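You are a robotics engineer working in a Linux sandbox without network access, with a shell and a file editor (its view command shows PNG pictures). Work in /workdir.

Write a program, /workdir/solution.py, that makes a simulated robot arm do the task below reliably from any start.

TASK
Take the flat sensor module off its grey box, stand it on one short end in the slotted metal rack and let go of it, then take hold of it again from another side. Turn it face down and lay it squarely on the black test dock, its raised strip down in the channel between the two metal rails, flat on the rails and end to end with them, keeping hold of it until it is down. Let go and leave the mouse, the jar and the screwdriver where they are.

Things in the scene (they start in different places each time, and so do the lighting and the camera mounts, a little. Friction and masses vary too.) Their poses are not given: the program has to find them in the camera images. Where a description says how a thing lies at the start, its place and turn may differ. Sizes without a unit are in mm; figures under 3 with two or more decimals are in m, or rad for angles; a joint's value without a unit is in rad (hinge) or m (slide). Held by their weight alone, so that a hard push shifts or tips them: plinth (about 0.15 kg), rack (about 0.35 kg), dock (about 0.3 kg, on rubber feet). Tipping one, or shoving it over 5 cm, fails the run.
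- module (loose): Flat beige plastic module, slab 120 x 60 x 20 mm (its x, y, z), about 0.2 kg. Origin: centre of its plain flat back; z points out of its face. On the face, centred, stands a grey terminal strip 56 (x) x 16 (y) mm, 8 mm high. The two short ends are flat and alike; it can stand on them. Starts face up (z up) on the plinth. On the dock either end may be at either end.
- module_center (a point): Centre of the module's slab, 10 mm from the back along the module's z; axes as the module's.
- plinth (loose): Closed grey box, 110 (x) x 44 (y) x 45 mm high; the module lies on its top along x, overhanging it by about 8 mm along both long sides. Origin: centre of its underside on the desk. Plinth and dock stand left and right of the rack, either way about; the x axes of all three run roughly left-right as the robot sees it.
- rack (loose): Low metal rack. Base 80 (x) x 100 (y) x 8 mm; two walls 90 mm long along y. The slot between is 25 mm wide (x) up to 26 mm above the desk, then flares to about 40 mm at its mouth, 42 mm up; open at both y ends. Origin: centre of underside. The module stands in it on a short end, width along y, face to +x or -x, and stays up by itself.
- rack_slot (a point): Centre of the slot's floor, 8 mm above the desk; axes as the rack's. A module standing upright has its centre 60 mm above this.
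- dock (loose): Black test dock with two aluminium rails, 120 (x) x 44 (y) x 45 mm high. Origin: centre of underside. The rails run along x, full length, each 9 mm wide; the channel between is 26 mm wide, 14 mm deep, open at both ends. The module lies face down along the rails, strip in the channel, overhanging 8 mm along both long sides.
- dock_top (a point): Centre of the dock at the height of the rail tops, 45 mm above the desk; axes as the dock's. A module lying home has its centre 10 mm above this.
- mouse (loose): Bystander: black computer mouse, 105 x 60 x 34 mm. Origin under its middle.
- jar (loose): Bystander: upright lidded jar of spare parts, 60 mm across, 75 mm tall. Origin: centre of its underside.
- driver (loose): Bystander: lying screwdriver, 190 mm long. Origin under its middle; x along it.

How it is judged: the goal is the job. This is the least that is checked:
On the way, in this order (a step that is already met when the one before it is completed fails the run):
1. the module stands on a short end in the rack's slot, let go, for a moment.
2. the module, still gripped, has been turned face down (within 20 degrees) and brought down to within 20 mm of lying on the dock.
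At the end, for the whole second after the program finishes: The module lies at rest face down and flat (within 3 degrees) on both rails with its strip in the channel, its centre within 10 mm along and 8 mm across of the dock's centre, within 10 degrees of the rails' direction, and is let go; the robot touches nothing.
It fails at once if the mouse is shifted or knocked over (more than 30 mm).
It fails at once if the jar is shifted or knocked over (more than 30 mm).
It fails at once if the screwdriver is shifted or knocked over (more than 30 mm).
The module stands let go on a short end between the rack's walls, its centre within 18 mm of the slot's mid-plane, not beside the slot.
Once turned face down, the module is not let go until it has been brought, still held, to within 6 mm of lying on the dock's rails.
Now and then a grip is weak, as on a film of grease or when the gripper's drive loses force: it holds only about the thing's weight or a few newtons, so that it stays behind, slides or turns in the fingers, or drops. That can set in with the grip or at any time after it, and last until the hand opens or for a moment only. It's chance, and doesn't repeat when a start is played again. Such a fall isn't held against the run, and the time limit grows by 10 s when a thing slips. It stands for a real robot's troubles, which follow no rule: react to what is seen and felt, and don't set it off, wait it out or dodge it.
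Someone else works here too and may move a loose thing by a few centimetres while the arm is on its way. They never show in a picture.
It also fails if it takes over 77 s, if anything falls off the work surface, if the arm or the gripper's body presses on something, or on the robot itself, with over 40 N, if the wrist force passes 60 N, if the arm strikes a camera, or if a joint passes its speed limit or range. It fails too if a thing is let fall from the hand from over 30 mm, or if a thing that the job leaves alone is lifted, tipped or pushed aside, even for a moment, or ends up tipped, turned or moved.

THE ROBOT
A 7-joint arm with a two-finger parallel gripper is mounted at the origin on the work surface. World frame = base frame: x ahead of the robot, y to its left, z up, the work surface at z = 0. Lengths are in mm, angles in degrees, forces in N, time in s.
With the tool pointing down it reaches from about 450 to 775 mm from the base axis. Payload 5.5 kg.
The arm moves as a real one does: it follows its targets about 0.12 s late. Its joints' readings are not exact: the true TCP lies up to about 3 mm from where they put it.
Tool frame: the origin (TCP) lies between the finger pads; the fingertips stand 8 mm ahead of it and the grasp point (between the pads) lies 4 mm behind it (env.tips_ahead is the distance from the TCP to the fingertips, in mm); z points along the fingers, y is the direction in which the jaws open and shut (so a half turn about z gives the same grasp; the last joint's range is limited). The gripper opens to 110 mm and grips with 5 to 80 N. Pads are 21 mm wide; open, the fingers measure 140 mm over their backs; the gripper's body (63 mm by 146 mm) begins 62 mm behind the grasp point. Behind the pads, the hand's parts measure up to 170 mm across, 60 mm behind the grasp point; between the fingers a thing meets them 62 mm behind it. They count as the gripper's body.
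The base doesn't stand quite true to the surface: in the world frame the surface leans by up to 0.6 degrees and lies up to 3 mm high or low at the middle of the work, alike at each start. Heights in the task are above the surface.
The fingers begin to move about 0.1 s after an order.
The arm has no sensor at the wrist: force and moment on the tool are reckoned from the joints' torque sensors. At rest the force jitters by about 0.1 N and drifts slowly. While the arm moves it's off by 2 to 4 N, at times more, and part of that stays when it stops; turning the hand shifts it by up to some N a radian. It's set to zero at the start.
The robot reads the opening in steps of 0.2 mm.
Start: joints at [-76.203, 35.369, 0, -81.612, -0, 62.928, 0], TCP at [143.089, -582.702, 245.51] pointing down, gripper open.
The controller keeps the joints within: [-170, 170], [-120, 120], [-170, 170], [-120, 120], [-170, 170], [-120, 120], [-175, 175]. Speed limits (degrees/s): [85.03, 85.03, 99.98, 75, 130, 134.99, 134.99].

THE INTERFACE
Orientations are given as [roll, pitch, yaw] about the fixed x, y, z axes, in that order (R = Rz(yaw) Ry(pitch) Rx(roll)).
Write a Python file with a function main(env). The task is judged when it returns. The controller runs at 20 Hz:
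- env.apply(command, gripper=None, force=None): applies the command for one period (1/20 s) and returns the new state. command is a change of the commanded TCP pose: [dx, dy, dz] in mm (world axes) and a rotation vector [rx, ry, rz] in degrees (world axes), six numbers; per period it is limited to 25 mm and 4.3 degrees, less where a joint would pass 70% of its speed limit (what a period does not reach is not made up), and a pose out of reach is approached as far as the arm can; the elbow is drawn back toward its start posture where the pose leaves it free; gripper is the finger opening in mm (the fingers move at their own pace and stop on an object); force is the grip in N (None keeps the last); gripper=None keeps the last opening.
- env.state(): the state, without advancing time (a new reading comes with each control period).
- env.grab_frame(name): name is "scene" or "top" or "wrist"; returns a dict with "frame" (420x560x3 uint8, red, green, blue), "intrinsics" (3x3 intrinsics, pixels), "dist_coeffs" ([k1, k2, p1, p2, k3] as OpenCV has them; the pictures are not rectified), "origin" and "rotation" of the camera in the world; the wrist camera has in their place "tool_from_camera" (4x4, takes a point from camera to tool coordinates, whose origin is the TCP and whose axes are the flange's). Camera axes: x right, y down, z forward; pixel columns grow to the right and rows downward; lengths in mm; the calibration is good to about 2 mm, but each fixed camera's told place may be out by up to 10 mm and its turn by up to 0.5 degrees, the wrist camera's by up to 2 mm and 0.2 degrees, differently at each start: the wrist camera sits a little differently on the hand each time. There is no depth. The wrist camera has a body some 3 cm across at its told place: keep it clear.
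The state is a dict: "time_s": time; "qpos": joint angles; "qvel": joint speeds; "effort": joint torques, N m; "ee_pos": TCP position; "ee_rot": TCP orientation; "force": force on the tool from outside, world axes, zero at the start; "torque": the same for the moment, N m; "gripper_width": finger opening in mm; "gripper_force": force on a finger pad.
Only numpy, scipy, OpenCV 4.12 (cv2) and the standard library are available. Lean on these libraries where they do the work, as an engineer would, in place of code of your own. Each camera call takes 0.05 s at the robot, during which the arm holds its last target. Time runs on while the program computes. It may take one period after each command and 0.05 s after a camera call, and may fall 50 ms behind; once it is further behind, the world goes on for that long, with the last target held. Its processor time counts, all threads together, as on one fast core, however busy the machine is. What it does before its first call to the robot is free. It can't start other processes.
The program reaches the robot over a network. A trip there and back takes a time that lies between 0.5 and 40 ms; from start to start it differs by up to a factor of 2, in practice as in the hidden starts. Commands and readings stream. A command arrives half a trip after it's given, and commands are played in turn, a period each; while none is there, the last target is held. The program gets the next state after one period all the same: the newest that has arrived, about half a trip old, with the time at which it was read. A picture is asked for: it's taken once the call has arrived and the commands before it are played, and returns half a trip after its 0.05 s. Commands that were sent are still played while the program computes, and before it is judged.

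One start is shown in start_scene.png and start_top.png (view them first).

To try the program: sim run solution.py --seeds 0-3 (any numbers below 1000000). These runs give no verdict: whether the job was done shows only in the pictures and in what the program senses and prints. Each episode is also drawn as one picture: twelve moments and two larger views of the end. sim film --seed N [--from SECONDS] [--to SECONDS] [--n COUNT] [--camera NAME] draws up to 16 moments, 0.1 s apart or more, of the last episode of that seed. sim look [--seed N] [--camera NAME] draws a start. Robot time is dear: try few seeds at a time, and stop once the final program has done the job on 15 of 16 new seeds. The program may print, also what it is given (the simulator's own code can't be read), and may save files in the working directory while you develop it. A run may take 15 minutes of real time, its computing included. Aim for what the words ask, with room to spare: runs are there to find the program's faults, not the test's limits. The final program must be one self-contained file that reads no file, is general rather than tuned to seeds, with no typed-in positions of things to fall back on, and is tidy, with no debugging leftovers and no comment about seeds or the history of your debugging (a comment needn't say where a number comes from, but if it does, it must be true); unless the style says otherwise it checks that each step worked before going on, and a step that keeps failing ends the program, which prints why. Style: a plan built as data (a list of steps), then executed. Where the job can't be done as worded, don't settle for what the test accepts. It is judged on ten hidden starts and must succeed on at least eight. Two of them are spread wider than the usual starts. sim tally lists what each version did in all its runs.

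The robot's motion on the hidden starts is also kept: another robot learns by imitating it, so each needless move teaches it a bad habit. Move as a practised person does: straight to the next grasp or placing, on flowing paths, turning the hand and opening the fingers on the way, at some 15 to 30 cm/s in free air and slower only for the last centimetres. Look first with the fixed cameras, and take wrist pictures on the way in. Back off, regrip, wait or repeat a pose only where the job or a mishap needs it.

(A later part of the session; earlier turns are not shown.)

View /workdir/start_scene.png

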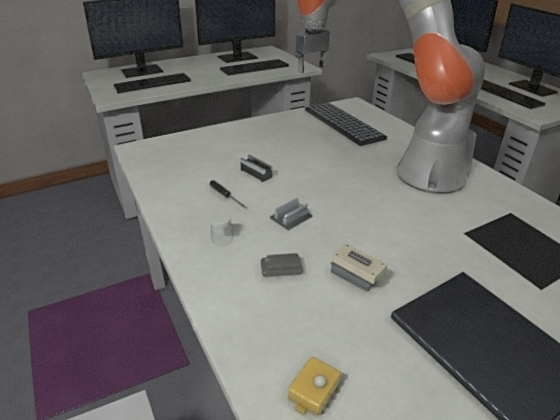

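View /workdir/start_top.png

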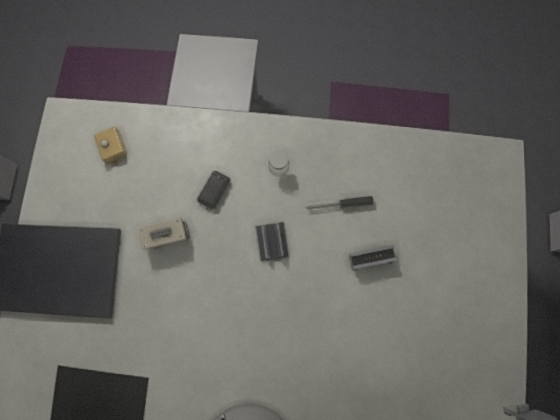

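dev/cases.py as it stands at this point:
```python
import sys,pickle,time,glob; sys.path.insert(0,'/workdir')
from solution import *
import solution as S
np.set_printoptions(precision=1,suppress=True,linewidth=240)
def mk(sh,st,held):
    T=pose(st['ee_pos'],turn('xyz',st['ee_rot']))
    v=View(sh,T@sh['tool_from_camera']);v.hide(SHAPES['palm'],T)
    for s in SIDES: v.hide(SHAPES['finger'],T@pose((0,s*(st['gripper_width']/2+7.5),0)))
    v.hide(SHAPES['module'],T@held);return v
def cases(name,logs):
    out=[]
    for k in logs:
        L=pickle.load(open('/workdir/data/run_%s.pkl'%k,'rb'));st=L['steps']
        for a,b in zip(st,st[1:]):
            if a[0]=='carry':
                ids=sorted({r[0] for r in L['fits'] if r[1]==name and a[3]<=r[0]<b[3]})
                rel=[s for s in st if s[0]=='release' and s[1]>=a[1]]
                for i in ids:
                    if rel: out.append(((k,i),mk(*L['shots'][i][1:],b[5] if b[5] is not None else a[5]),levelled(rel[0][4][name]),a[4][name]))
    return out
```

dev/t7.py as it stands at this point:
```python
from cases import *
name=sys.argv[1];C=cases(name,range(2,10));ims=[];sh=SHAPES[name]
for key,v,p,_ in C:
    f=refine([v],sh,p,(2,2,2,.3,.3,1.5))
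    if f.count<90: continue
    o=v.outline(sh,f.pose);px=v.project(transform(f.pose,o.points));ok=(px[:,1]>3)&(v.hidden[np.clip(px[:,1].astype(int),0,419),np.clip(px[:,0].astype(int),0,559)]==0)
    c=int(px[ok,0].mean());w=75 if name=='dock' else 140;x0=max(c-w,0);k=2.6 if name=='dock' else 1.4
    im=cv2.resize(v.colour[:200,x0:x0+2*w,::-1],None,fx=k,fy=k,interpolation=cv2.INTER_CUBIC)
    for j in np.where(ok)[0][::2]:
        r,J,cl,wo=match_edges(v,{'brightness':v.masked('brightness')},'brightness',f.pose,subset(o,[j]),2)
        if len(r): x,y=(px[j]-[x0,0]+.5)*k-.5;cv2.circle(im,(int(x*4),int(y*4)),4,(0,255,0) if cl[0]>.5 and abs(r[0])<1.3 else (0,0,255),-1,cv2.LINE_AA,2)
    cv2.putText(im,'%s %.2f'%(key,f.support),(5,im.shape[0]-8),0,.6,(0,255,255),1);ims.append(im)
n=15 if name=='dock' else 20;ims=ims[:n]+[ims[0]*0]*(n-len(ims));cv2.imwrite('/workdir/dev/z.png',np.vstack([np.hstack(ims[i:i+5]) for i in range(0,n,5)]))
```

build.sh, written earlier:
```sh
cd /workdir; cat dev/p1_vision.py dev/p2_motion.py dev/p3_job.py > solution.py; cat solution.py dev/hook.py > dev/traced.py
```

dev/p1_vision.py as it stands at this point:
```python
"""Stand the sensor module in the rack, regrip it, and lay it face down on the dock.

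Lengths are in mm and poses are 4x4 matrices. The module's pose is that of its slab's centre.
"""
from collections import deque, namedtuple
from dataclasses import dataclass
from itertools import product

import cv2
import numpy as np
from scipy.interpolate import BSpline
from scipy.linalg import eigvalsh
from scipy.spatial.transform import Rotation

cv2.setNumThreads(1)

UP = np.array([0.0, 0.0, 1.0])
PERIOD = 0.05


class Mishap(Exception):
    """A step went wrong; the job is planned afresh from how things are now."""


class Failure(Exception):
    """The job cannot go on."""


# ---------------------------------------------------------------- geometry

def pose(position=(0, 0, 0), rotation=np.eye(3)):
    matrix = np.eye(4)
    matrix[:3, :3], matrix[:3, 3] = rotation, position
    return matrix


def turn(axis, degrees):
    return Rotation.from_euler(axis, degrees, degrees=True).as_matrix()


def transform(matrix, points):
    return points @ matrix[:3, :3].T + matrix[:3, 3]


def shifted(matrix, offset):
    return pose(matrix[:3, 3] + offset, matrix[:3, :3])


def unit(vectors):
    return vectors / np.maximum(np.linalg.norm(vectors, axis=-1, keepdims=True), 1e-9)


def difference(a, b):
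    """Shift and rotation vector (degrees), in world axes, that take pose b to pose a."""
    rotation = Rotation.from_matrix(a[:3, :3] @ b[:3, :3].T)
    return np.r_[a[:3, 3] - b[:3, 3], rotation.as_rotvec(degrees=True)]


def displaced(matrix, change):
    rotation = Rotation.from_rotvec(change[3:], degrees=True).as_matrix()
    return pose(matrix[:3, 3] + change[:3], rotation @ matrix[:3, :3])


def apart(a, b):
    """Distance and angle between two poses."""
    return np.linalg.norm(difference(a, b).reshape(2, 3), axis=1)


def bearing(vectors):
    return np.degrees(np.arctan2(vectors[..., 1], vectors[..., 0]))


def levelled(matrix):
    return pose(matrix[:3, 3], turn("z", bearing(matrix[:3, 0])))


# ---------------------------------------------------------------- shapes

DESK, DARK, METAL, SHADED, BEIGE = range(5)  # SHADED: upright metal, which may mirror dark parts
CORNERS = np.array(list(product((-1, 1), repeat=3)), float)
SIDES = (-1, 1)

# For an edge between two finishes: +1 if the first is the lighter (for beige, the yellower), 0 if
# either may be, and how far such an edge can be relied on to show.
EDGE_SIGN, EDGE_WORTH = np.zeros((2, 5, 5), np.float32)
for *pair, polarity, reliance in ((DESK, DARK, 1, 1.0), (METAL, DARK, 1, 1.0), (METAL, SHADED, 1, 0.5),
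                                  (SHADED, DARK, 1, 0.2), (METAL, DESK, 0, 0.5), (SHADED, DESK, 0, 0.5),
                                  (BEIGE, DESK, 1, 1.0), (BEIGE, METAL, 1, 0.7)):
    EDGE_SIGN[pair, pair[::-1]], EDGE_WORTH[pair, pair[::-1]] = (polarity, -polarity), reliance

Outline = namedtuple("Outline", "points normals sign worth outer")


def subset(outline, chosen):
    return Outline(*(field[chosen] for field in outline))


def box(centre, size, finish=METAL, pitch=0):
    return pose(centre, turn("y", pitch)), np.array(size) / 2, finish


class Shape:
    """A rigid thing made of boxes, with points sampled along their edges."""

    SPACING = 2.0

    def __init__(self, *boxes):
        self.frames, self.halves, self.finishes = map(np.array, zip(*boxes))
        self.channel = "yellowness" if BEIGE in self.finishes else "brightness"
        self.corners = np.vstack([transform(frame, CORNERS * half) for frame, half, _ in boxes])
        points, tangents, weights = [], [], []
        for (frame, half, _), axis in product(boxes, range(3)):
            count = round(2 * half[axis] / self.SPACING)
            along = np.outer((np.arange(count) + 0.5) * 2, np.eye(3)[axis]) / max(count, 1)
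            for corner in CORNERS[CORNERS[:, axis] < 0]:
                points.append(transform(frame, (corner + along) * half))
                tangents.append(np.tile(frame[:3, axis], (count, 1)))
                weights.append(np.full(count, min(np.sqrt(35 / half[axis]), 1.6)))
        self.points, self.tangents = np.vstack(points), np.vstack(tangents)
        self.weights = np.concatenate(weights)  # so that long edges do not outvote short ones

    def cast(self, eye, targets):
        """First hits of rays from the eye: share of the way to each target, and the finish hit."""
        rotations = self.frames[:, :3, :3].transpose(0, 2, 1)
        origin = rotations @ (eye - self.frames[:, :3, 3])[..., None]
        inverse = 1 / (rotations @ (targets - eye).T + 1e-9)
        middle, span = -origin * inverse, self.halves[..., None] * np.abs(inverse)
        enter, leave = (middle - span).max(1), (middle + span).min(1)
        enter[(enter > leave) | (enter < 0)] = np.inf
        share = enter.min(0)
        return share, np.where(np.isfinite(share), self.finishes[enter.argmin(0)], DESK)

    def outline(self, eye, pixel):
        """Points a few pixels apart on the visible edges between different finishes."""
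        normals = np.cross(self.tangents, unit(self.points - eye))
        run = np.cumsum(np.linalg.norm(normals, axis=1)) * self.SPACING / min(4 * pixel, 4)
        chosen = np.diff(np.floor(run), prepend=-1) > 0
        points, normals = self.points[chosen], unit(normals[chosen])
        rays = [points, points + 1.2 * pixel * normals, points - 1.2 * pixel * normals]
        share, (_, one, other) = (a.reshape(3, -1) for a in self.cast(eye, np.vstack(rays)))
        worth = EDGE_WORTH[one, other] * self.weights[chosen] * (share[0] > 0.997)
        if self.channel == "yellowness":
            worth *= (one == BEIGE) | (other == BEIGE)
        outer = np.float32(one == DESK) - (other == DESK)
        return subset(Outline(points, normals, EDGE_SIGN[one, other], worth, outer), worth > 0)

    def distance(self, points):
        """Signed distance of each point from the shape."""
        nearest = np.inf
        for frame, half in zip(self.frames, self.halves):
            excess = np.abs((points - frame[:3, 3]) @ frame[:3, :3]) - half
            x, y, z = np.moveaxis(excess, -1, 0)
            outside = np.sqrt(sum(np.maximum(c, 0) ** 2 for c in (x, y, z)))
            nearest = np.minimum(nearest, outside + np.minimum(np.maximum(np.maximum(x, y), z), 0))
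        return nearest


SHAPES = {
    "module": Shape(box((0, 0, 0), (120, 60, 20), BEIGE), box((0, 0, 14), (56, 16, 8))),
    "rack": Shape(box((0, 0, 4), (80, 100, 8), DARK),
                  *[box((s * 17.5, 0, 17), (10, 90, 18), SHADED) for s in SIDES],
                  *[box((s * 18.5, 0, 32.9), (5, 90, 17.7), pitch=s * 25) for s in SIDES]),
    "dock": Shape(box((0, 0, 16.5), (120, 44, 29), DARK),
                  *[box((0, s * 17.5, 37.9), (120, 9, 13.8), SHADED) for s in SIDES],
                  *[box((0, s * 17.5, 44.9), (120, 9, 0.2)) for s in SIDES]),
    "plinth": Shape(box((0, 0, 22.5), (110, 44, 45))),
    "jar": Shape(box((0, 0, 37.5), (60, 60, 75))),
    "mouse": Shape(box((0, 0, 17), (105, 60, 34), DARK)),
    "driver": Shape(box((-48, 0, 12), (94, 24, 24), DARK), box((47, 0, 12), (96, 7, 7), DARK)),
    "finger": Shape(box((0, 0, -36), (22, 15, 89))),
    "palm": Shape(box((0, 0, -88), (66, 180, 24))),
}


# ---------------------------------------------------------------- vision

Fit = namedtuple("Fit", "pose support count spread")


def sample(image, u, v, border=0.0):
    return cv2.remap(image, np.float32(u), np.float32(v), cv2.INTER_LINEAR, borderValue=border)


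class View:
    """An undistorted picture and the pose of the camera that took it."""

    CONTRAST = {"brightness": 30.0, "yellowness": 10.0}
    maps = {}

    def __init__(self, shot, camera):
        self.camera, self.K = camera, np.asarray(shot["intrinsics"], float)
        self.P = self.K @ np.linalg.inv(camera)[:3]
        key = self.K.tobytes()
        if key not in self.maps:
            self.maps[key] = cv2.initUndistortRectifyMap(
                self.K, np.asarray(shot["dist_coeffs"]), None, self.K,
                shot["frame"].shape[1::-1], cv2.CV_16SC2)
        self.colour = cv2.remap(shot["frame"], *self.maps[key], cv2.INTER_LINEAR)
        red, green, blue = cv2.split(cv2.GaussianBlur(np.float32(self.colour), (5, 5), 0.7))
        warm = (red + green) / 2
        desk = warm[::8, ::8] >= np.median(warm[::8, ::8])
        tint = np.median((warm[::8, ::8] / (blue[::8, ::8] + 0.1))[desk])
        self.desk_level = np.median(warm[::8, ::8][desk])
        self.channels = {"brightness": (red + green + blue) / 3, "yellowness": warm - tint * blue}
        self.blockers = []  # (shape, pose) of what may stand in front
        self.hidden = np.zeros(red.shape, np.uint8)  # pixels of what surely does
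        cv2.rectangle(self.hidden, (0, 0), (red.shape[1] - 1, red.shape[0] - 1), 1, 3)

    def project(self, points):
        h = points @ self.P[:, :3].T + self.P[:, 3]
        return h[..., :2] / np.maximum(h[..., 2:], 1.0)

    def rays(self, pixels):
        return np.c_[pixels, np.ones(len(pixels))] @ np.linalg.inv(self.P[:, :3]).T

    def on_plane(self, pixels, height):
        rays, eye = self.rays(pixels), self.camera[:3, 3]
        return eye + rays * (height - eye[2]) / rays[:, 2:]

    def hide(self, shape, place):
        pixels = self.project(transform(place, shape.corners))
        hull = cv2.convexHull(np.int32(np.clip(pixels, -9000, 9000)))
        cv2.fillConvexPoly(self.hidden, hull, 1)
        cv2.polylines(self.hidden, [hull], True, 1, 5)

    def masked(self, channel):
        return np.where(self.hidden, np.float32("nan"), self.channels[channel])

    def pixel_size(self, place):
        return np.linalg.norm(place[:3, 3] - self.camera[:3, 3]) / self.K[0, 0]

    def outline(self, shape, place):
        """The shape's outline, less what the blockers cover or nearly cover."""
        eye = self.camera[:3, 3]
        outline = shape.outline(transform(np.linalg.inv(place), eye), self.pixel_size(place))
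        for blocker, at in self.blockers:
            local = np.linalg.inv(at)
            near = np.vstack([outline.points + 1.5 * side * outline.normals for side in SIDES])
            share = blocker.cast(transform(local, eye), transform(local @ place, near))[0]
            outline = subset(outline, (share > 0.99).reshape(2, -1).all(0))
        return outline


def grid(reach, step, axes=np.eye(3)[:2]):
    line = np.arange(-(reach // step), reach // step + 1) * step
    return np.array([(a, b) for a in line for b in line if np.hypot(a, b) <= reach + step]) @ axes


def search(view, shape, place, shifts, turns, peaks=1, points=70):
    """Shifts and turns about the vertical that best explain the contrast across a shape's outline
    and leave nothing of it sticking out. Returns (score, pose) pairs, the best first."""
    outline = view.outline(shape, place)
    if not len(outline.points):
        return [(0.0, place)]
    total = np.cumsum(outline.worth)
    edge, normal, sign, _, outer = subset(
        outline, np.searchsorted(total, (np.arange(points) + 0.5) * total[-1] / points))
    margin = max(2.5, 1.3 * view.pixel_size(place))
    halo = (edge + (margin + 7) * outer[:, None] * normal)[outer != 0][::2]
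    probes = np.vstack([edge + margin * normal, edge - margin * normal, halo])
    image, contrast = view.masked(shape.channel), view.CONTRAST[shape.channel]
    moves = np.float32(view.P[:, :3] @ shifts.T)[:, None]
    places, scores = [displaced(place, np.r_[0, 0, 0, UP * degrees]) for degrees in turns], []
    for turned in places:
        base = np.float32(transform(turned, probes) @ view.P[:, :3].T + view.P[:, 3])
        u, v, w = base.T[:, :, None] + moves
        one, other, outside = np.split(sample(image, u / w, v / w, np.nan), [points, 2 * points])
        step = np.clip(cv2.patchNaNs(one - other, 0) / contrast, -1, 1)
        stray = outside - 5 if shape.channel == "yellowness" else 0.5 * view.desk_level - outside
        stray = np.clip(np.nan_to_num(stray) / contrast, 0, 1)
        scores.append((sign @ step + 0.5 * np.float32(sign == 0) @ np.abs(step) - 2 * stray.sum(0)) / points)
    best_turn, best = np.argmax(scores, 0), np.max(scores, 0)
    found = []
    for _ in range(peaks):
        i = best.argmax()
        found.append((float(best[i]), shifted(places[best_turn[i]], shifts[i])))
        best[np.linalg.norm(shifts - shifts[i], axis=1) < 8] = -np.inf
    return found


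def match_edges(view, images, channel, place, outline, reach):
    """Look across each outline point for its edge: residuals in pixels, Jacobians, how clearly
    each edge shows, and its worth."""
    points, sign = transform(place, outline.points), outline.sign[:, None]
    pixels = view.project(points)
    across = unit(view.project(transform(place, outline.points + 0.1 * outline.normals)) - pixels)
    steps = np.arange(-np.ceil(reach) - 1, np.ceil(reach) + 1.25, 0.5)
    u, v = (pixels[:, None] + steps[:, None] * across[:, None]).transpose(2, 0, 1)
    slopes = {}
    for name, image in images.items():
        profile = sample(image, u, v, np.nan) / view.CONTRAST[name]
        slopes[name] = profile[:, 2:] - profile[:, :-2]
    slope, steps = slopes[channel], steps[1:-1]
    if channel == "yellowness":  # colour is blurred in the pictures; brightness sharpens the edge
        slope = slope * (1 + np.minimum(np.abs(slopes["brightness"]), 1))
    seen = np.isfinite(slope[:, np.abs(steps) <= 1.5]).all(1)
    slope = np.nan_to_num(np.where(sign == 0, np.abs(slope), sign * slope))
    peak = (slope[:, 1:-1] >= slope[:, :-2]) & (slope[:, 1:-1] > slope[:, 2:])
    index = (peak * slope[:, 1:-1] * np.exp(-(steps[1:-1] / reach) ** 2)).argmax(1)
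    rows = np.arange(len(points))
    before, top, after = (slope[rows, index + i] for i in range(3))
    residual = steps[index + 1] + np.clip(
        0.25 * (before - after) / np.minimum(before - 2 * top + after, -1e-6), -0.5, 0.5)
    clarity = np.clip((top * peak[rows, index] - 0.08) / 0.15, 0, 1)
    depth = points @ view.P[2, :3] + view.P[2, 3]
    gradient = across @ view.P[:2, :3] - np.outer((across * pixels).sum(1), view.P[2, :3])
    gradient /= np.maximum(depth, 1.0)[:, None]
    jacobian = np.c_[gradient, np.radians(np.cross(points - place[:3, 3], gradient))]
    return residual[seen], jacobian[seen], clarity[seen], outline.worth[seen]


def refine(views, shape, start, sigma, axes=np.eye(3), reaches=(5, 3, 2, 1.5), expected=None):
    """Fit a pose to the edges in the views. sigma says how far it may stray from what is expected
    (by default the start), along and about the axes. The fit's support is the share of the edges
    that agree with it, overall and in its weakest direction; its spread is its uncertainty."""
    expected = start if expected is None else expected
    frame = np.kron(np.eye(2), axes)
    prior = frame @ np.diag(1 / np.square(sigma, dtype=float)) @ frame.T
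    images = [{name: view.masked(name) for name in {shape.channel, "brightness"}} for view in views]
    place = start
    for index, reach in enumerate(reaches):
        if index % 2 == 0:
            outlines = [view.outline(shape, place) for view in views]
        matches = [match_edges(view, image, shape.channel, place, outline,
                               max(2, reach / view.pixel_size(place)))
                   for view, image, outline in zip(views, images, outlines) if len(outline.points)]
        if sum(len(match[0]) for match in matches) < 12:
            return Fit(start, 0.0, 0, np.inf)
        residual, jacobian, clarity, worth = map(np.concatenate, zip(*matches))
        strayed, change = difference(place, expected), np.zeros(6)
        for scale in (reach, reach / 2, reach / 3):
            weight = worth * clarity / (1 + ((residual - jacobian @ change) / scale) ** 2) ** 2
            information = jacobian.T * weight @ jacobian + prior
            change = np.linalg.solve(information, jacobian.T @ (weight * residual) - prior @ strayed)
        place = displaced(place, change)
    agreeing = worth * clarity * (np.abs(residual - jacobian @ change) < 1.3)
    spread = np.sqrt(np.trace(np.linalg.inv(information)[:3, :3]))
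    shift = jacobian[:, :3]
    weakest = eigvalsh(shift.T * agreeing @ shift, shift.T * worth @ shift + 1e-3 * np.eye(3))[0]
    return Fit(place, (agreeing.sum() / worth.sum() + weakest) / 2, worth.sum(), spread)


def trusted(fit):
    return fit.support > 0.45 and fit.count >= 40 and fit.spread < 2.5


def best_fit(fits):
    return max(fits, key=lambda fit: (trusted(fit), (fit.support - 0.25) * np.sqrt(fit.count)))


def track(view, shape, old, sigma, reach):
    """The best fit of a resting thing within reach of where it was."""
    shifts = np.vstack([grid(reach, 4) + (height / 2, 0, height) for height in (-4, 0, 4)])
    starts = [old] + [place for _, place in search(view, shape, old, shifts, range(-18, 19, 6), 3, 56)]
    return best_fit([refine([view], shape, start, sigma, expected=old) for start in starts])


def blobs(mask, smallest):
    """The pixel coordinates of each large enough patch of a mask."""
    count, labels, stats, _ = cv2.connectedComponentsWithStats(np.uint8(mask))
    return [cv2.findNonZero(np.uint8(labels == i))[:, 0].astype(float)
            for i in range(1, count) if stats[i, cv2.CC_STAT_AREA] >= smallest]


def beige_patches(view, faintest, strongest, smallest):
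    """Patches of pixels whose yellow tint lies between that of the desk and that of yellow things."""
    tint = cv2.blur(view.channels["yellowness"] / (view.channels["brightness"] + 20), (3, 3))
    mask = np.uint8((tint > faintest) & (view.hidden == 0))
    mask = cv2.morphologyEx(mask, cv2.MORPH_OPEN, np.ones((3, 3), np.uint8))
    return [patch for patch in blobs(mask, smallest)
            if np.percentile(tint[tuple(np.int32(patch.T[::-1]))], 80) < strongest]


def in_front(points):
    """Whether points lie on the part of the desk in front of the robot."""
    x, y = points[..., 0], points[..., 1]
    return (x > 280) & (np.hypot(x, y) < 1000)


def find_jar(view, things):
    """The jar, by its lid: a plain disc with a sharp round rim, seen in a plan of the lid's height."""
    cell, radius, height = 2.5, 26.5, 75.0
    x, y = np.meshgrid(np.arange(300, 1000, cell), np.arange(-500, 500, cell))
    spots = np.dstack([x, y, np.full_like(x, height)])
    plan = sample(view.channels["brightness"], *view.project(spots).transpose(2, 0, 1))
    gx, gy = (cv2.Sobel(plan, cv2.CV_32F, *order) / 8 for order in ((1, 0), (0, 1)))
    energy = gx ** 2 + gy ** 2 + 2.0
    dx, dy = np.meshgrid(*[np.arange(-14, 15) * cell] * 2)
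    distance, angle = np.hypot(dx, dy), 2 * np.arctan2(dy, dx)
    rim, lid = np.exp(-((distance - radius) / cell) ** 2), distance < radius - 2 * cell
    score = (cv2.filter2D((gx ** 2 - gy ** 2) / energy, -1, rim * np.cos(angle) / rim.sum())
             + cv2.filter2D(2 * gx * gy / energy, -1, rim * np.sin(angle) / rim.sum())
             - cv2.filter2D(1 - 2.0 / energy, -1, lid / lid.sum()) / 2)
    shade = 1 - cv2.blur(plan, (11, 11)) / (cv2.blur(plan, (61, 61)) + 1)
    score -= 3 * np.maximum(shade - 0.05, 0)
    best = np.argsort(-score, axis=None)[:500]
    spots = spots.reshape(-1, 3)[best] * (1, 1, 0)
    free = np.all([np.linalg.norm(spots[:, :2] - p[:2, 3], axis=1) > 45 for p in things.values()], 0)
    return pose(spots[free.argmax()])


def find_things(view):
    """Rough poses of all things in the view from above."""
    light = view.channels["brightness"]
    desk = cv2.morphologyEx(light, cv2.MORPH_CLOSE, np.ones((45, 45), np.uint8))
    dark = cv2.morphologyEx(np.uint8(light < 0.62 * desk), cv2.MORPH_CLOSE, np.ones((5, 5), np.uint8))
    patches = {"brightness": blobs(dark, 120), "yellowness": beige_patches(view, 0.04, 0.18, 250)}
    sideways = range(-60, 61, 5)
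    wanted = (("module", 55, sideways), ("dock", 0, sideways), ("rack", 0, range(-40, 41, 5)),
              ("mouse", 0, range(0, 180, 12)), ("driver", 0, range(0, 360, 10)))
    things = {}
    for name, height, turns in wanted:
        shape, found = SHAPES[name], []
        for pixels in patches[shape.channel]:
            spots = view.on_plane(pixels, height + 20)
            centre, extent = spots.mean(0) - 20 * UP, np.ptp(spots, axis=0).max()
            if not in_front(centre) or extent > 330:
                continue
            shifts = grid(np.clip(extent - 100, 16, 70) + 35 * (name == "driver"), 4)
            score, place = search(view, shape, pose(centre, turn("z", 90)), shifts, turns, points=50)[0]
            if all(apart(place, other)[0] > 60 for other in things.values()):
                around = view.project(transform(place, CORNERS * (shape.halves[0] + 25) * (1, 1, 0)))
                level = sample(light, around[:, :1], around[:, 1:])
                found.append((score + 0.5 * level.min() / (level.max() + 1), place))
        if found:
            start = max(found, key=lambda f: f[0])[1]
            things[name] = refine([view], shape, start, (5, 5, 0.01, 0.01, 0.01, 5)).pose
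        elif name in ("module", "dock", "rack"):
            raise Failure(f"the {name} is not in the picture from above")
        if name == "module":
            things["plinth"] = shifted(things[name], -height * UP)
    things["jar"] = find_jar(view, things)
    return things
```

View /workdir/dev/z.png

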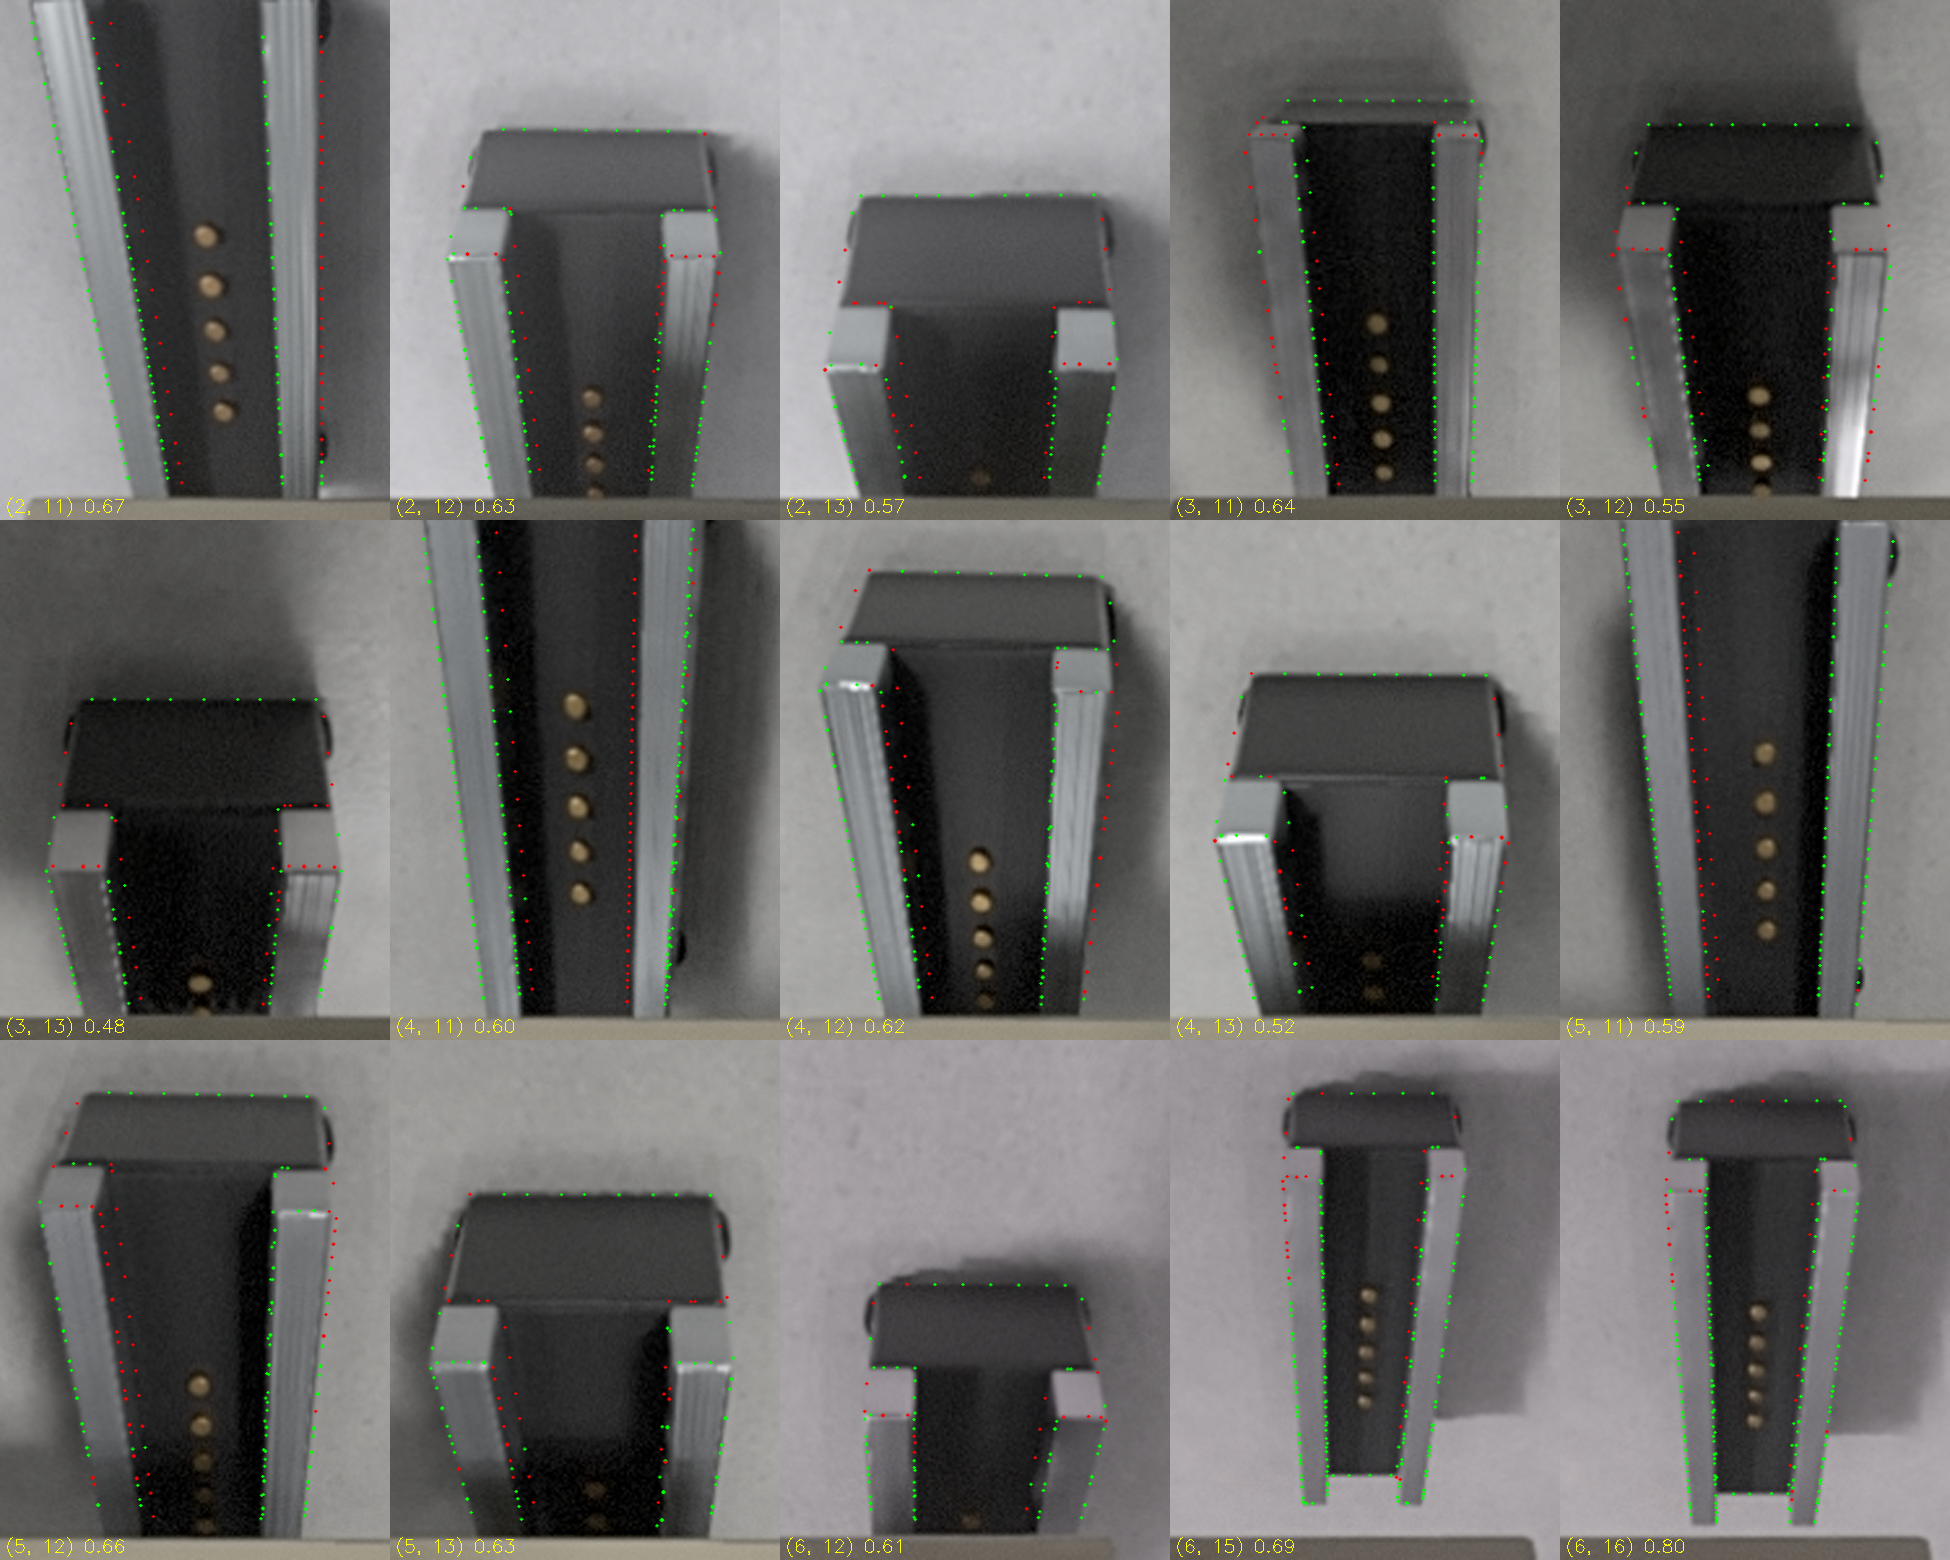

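```bash
cd /workdir/dev; cat > t8.py <<'E'
from cases import *
C=cases('dock',range(2,10))
np.set_printoptions(precision=2)
for b in (-1,0,1,2,3):
  for ln in (112,119.6):
    sh=Shape(box((0,0,(31+b)/2),(120,44,31-b),DARK),*[box((0,s*17.5,38),(120,9,14)) for s in SIDES],*[box((0,s*12.9,37.9),(ln,.2,13.8),DARK) for s in SIDES])
    f=[(refine([v],sh,p,(4,4,3,.3,.3,1.5)),p) for k,v,p,_ in C];f=[(x,p) for x,p in f if trusted(x)]
    print(b,ln,len(f),np.percentile([x.support for x,p in f],[0,25,50,75]),np.mean([np.abs((np.linalg.inv(p)@x.pose)[:3,3]) for x,p in f],0),np.mean([x.pose[2,3]-p[2,3] for x,p in f]))
E
python3 t8.py; python3 t7.py rack
```

View /workdir/dev/z.png

```text
-1 112 22 [0.46 0.5  0.56 0.71] [1.2  0.59 2.33] 1.9886288433768207
-1 119.6 22 [0.5  0.61 0.66 0.77] [1.12 0.56 2.63] 2.314487568204013
0 112 22 [0.48 0.59 0.64 0.77] [1.03 0.53 2.33] 1.9770663296647422
0 119.6 21 [0.55 0.7  0.75 0.77] [1.01 0.55 2.4 ] 2.1624831237650413
1 112 22 [0.53 0.61 0.67 0.72] [1.14 0.51 2.41] 2.23473769321934
1 119.6 22 [0.45 0.68 0.72 0.78] [1.1  0.47 2.46] 2.303780601671602
2 112 23 [0.45 0.56 0.65 0.72] [1.72 0.5  2.85] 2.7504766229681983
2 119.6 22 [0.62 0.69 0.73 0.78] [1.6  0.52 2.79] 2.698150177335543
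3 112 22 [0.46 0.52 0.64 0.74] [1.94 0.53 3.19] 3.028703740843736
3 119.6 22 [0.54 0.57 0.71 0.77] [1.82 0.6  3.  ] 2.8859486890642474
```

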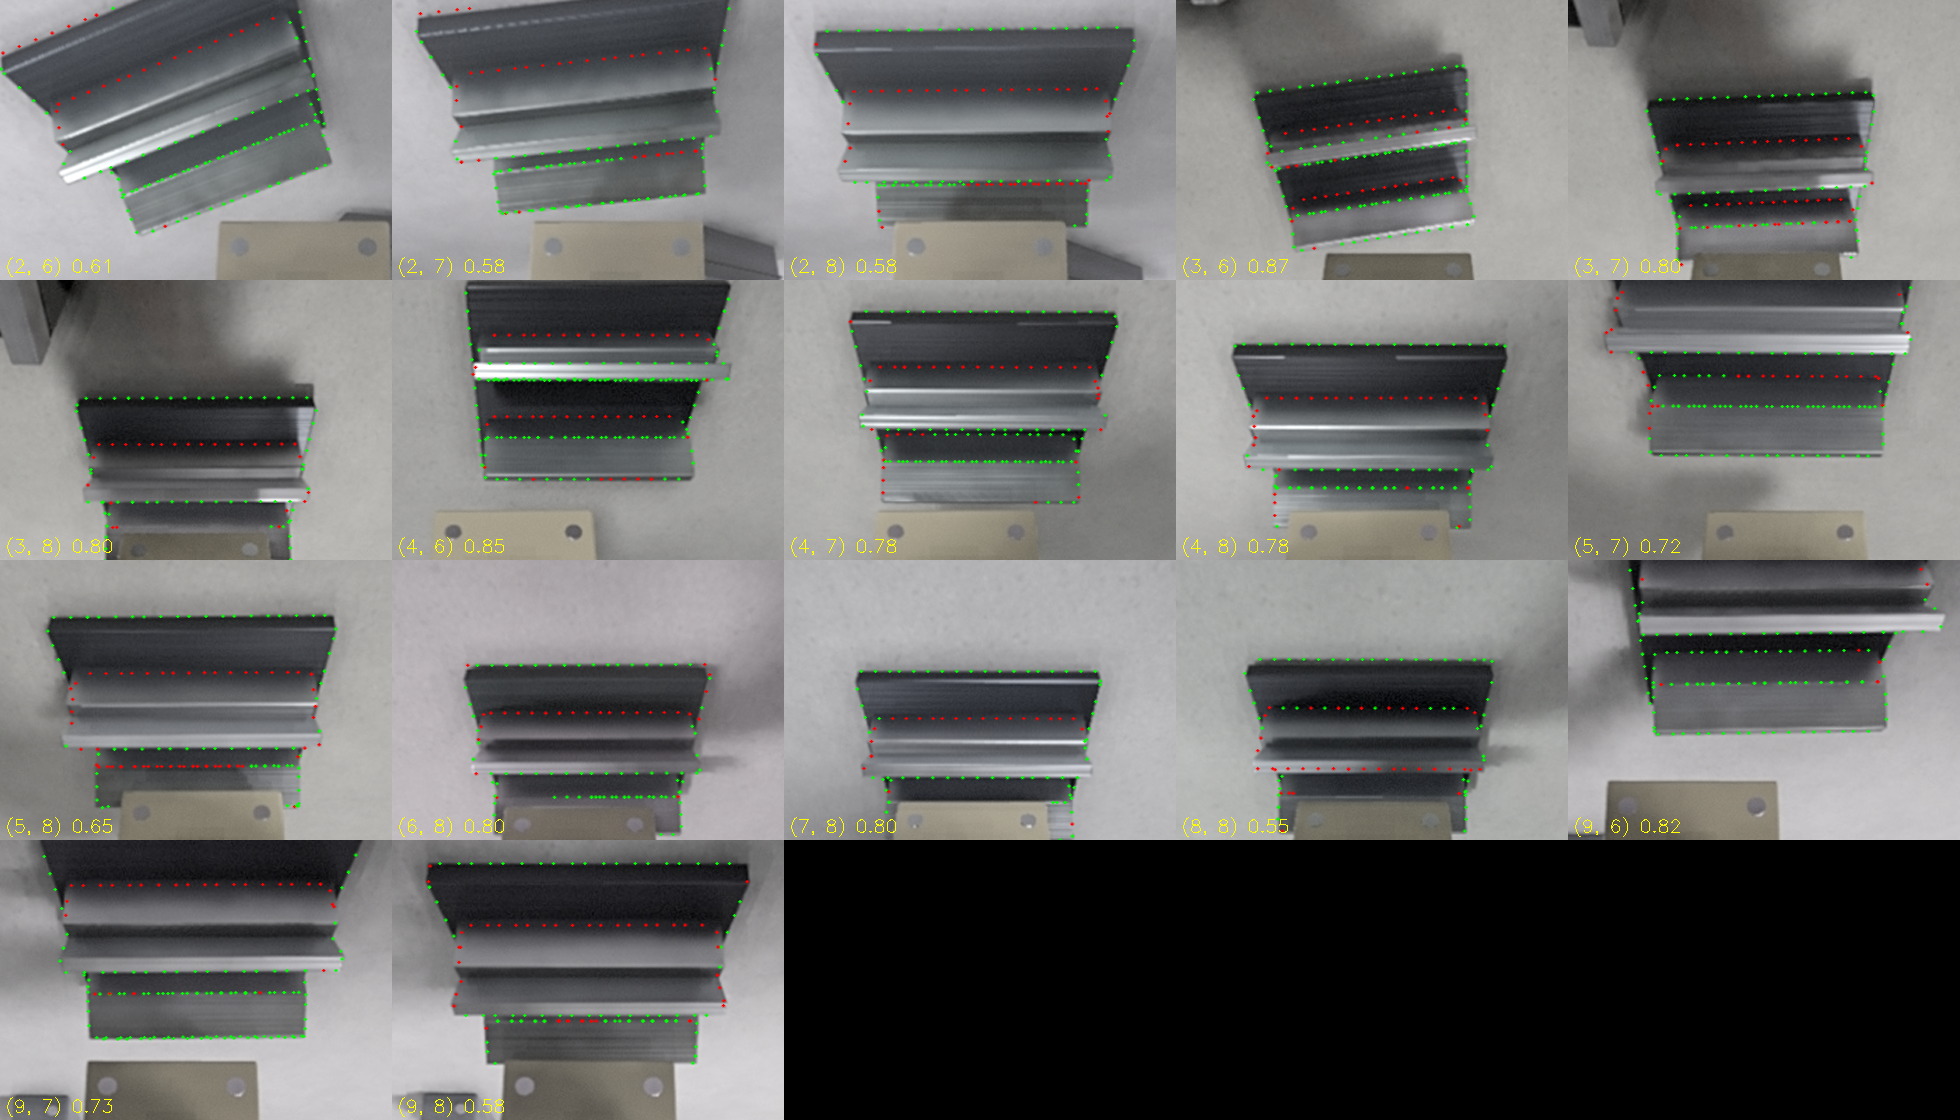

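```bash
cd /workdir/dev; cat > t8.py <<'E'
from cases import *
C=cases('dock',range(2,10))
np.set_printoptions(precision=2)
for b in (0,1,2):
 for a in (0,.2,.4,.6):
  for c in (0,.3):
    w=9-a-c;y=13+a+w/2
    sh=Shape(box((0,0,(31+b)/2),(120,44,31-b),DARK),*[box((0,s*y,38),(120,w,14)) for s in SIDES],*[box((0,s*(13+a-.05),37.9),(119.6,.1,13.8),DARK) for s in SIDES])
    f=[(refine([v],sh,p,(4,4,3,.3,.3,1.5)),p) for k,v,p,_ in C];f=[(x,p) for x,p in f if trusted(x)]
    print(b,a,c,len(f),np.percentile([x.support for x,p in f],[0,25,50,75]),np.mean([np.abs((np.linalg.inv(p)@x.pose)[:3,3]) for x,p in f],0),'%.1f'%np.mean([x.pose[2,3]-p[2,3] for x,p in f]))
E
python3 t8.py
```

```text
0 0 0 21 [0.54 0.69 0.74 0.8 ] [1.05 0.53 2.46] 2.2
0 0 0.3 21 [0.57 0.72 0.76 0.81] [0.99 0.54 2.52] 2.3
0 0.2 0 22 [0.46 0.75 0.79 0.82] [1.22 0.54 1.41] 0.9
0 0.2 0.3 22 [0.6  0.76 0.79 0.84] [1.04 0.52 1.65] 1.2
0 0.4 0 23 [0.76 0.8  0.83 0.87] [1.63 0.52 1.13] -0.4
0 0.4 0.3 22 [0.71 0.78 0.8  0.84] [1.47 0.53 1.09] -0.4
0 0.6 0 22 [0.68 0.81 0.83 0.86] [2.1  0.55 1.83] -1.8
0 0.6 0.3 22 [0.66 0.77 0.79 0.84] [2.06 0.51 1.84] -1.8
1 0 0 21 [0.66 0.71 0.74 0.78] [1.2  0.48 2.43] 2.2
1 0 0.3 21 [0.67 0.75 0.77 0.82] [1.19 0.51 2.58] 2.4
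1 0.2 0 21 [0.67 0.75 0.78 0.85] [0.92 0.48 1.46] 1.0
1 0.2 0.3 23 [0.45 0.77 0.78 0.84] [0.91 0.5  1.63] 1.3
1 0.4 0 23 [0.67 0.8  0.82 0.84] [1.24 0.52 1.07] -0.3
1 0.4 0.3 22 [0.66 0.78 0.8  0.84] [1.05 0.49 1.06] -0.0
1 0.6 0 22 [0.68 0.77 0.81 0.86] [1.62 0.56 1.6 ] -1.5
1 0.6 0.3 21 [0.68 0.75 0.8  0.85] [1.58 0.52 1.63] -1.5
2 0 0 22 [0.61 0.69 0.74 0.79] [1.6  0.54 2.67] 2.5
2 0 0.3 22 [0.65 0.72 0.77 0.84] [1.57 0.52 2.64] 2.5
2 0.2 0 24 [0.46 0.71 0.78 0.84] [0.98 0.55 1.5 ] 1.2
2 0.2 0.3 23 [0.61 0.73 0.78 0.83] [1.1  0.57 1.72] 1.4
2 0.4 0 24 [0.59 0.73 0.8  0.84] [1.2  0.56 1.06] -0.2
2 0.4 0.3 23 [0.56 0.75 0.78 0.84] [1.05 0.55 1.11] 0.1
2 0.6 0 23 [0.59 0.68 0.78 0.84] [1.56 0.58 1.41] -1.3
2 0.6 0.3 22 [0.57 0.71 0.75 0.8 ] [1.52 0.58 1.49] -1.3
```

```bash
cd /workdir; python3 - <<'E'
s=open('dev/p1_vision.py').read()
a=s.index('    "dock": Shape(');b=s.index('    "plinth": Shape')
s=s[:a]+'''    "dock": Shape(box((0, 0, 16), (120, 44, 30), DARK),  # the rails' inner faces and bevels look dark
                  *[box((0, s * 17.65, 38), (120, 8.7, 14)) for s in SIDES],
                  *[box((0, s * 13.25, 37.9), (119.6, 0.1, 13.8), DARK) for s in SIDES]),
'''+s[b:]
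open('dev/p1_vision.py','w').write(s)
E
sh dev/build.sh; cd dev; cat > t9.py <<'E'
from cases import *
from multiprocessing import Pool
logs=eval(sys.argv[1])
def one(a):
    name,k=a;out=[]
    for key,v,p,_ in cases(name,[k]):
        r=np.random.default_rng(key[1]);f0=refine([v],SHAPES[name],p,(4,4,3,.3,.3,1.5));o=''
        for t in range(10):
            an=r.uniform(0,7);d=r.uniform(5,48);old=displaced(p,np.r_[d*np.cos(an),d*np.sin(an),r.uniform(-5,5),0,0,r.uniform(-10,10)])
            f=track(v,SHAPES[name],old,FLAT,56);e=apart(f.pose,p)
            o+='.' if not trusted(f) else 'o' if e[0]<5 and e[1]<2.5 else 'X(%.0f,%.2f)'%(e[0],f.support)
            g=refine([v],SHAPES[name],displaced(p,np.r_[(d/2+10)*np.cos(an),(d/2+10)*np.sin(an),0,0,0,0]),UNMOVED)
            if trusted(g) and apart(g.pose,p)[0]>5: o+='U(%.0f,%.2f)'%(apart(g.pose,p)[0],g.support)
        out.append('%s %s sup %.2f n %d spr %.1f %s'%(name,key,*f0[1:],o))
    return out
R=sum(Pool(4).map(one,[(n,k) for n in('rack','dock') for k in logs]),[])
for l in R:
    if not l.endswith(' oooooooooo'): print(l)
print(len(R))
E
OMP_NUM_THREADS=1 python3 t9.py 'range(2,10)'
```

```text
rack (2, 7) sup 0.59 n 135 spr 0.5 .ooooooooo
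rack (2, 8) sup 0.58 n 139 spr 0.4 .ooooooooo
rack (5, 6) sup 0.45 n 77 spr 0.7 .o........
rack (6, 6) sup 0.80 n 31 spr 1.8 ..........
rack (7, 6) sup 0.00 n 0 spr inf ..........
rack (8, 6) sup 0.59 n 38 spr 3.2 ..X(7,0.57)X(2,0.53).oo.o.
rack (8, 7) sup 0.57 n 79 spr 1.0 ooooooo.oo
rack (8, 8) sup 0.54 n 111 spr 0.6 ooooooX(7,0.57)ooo
rack (9, 6) sup 0.79 n 133 spr 0.5 o.oooooooo
dock (2, 11) sup 0.87 n 162 spr 2.3 X(6,0.51).X(7,0.46)o.X(8,0.50)...X(8,0.50)
dock (4, 11) sup 0.95 n 207 spr 2.3 X(12,0.53)X(22,0.47).X(16,0.46).X(12,0.96)....
dock (5, 11) sup 0.92 n 162 spr 2.5 X(6,0.52)X(21,0.47)o..oX(21,0.47)...
dock (6, 11) sup 0.50 n 36 spr 2.7 ..........
dock (6, 16) sup 0.87 n 222 spr 0.8 ooU(15,0.47)oooU(15,0.47)ooooo
dock (7, 11) sup 0.67 n 24 spr 3.0 ..........
51
```

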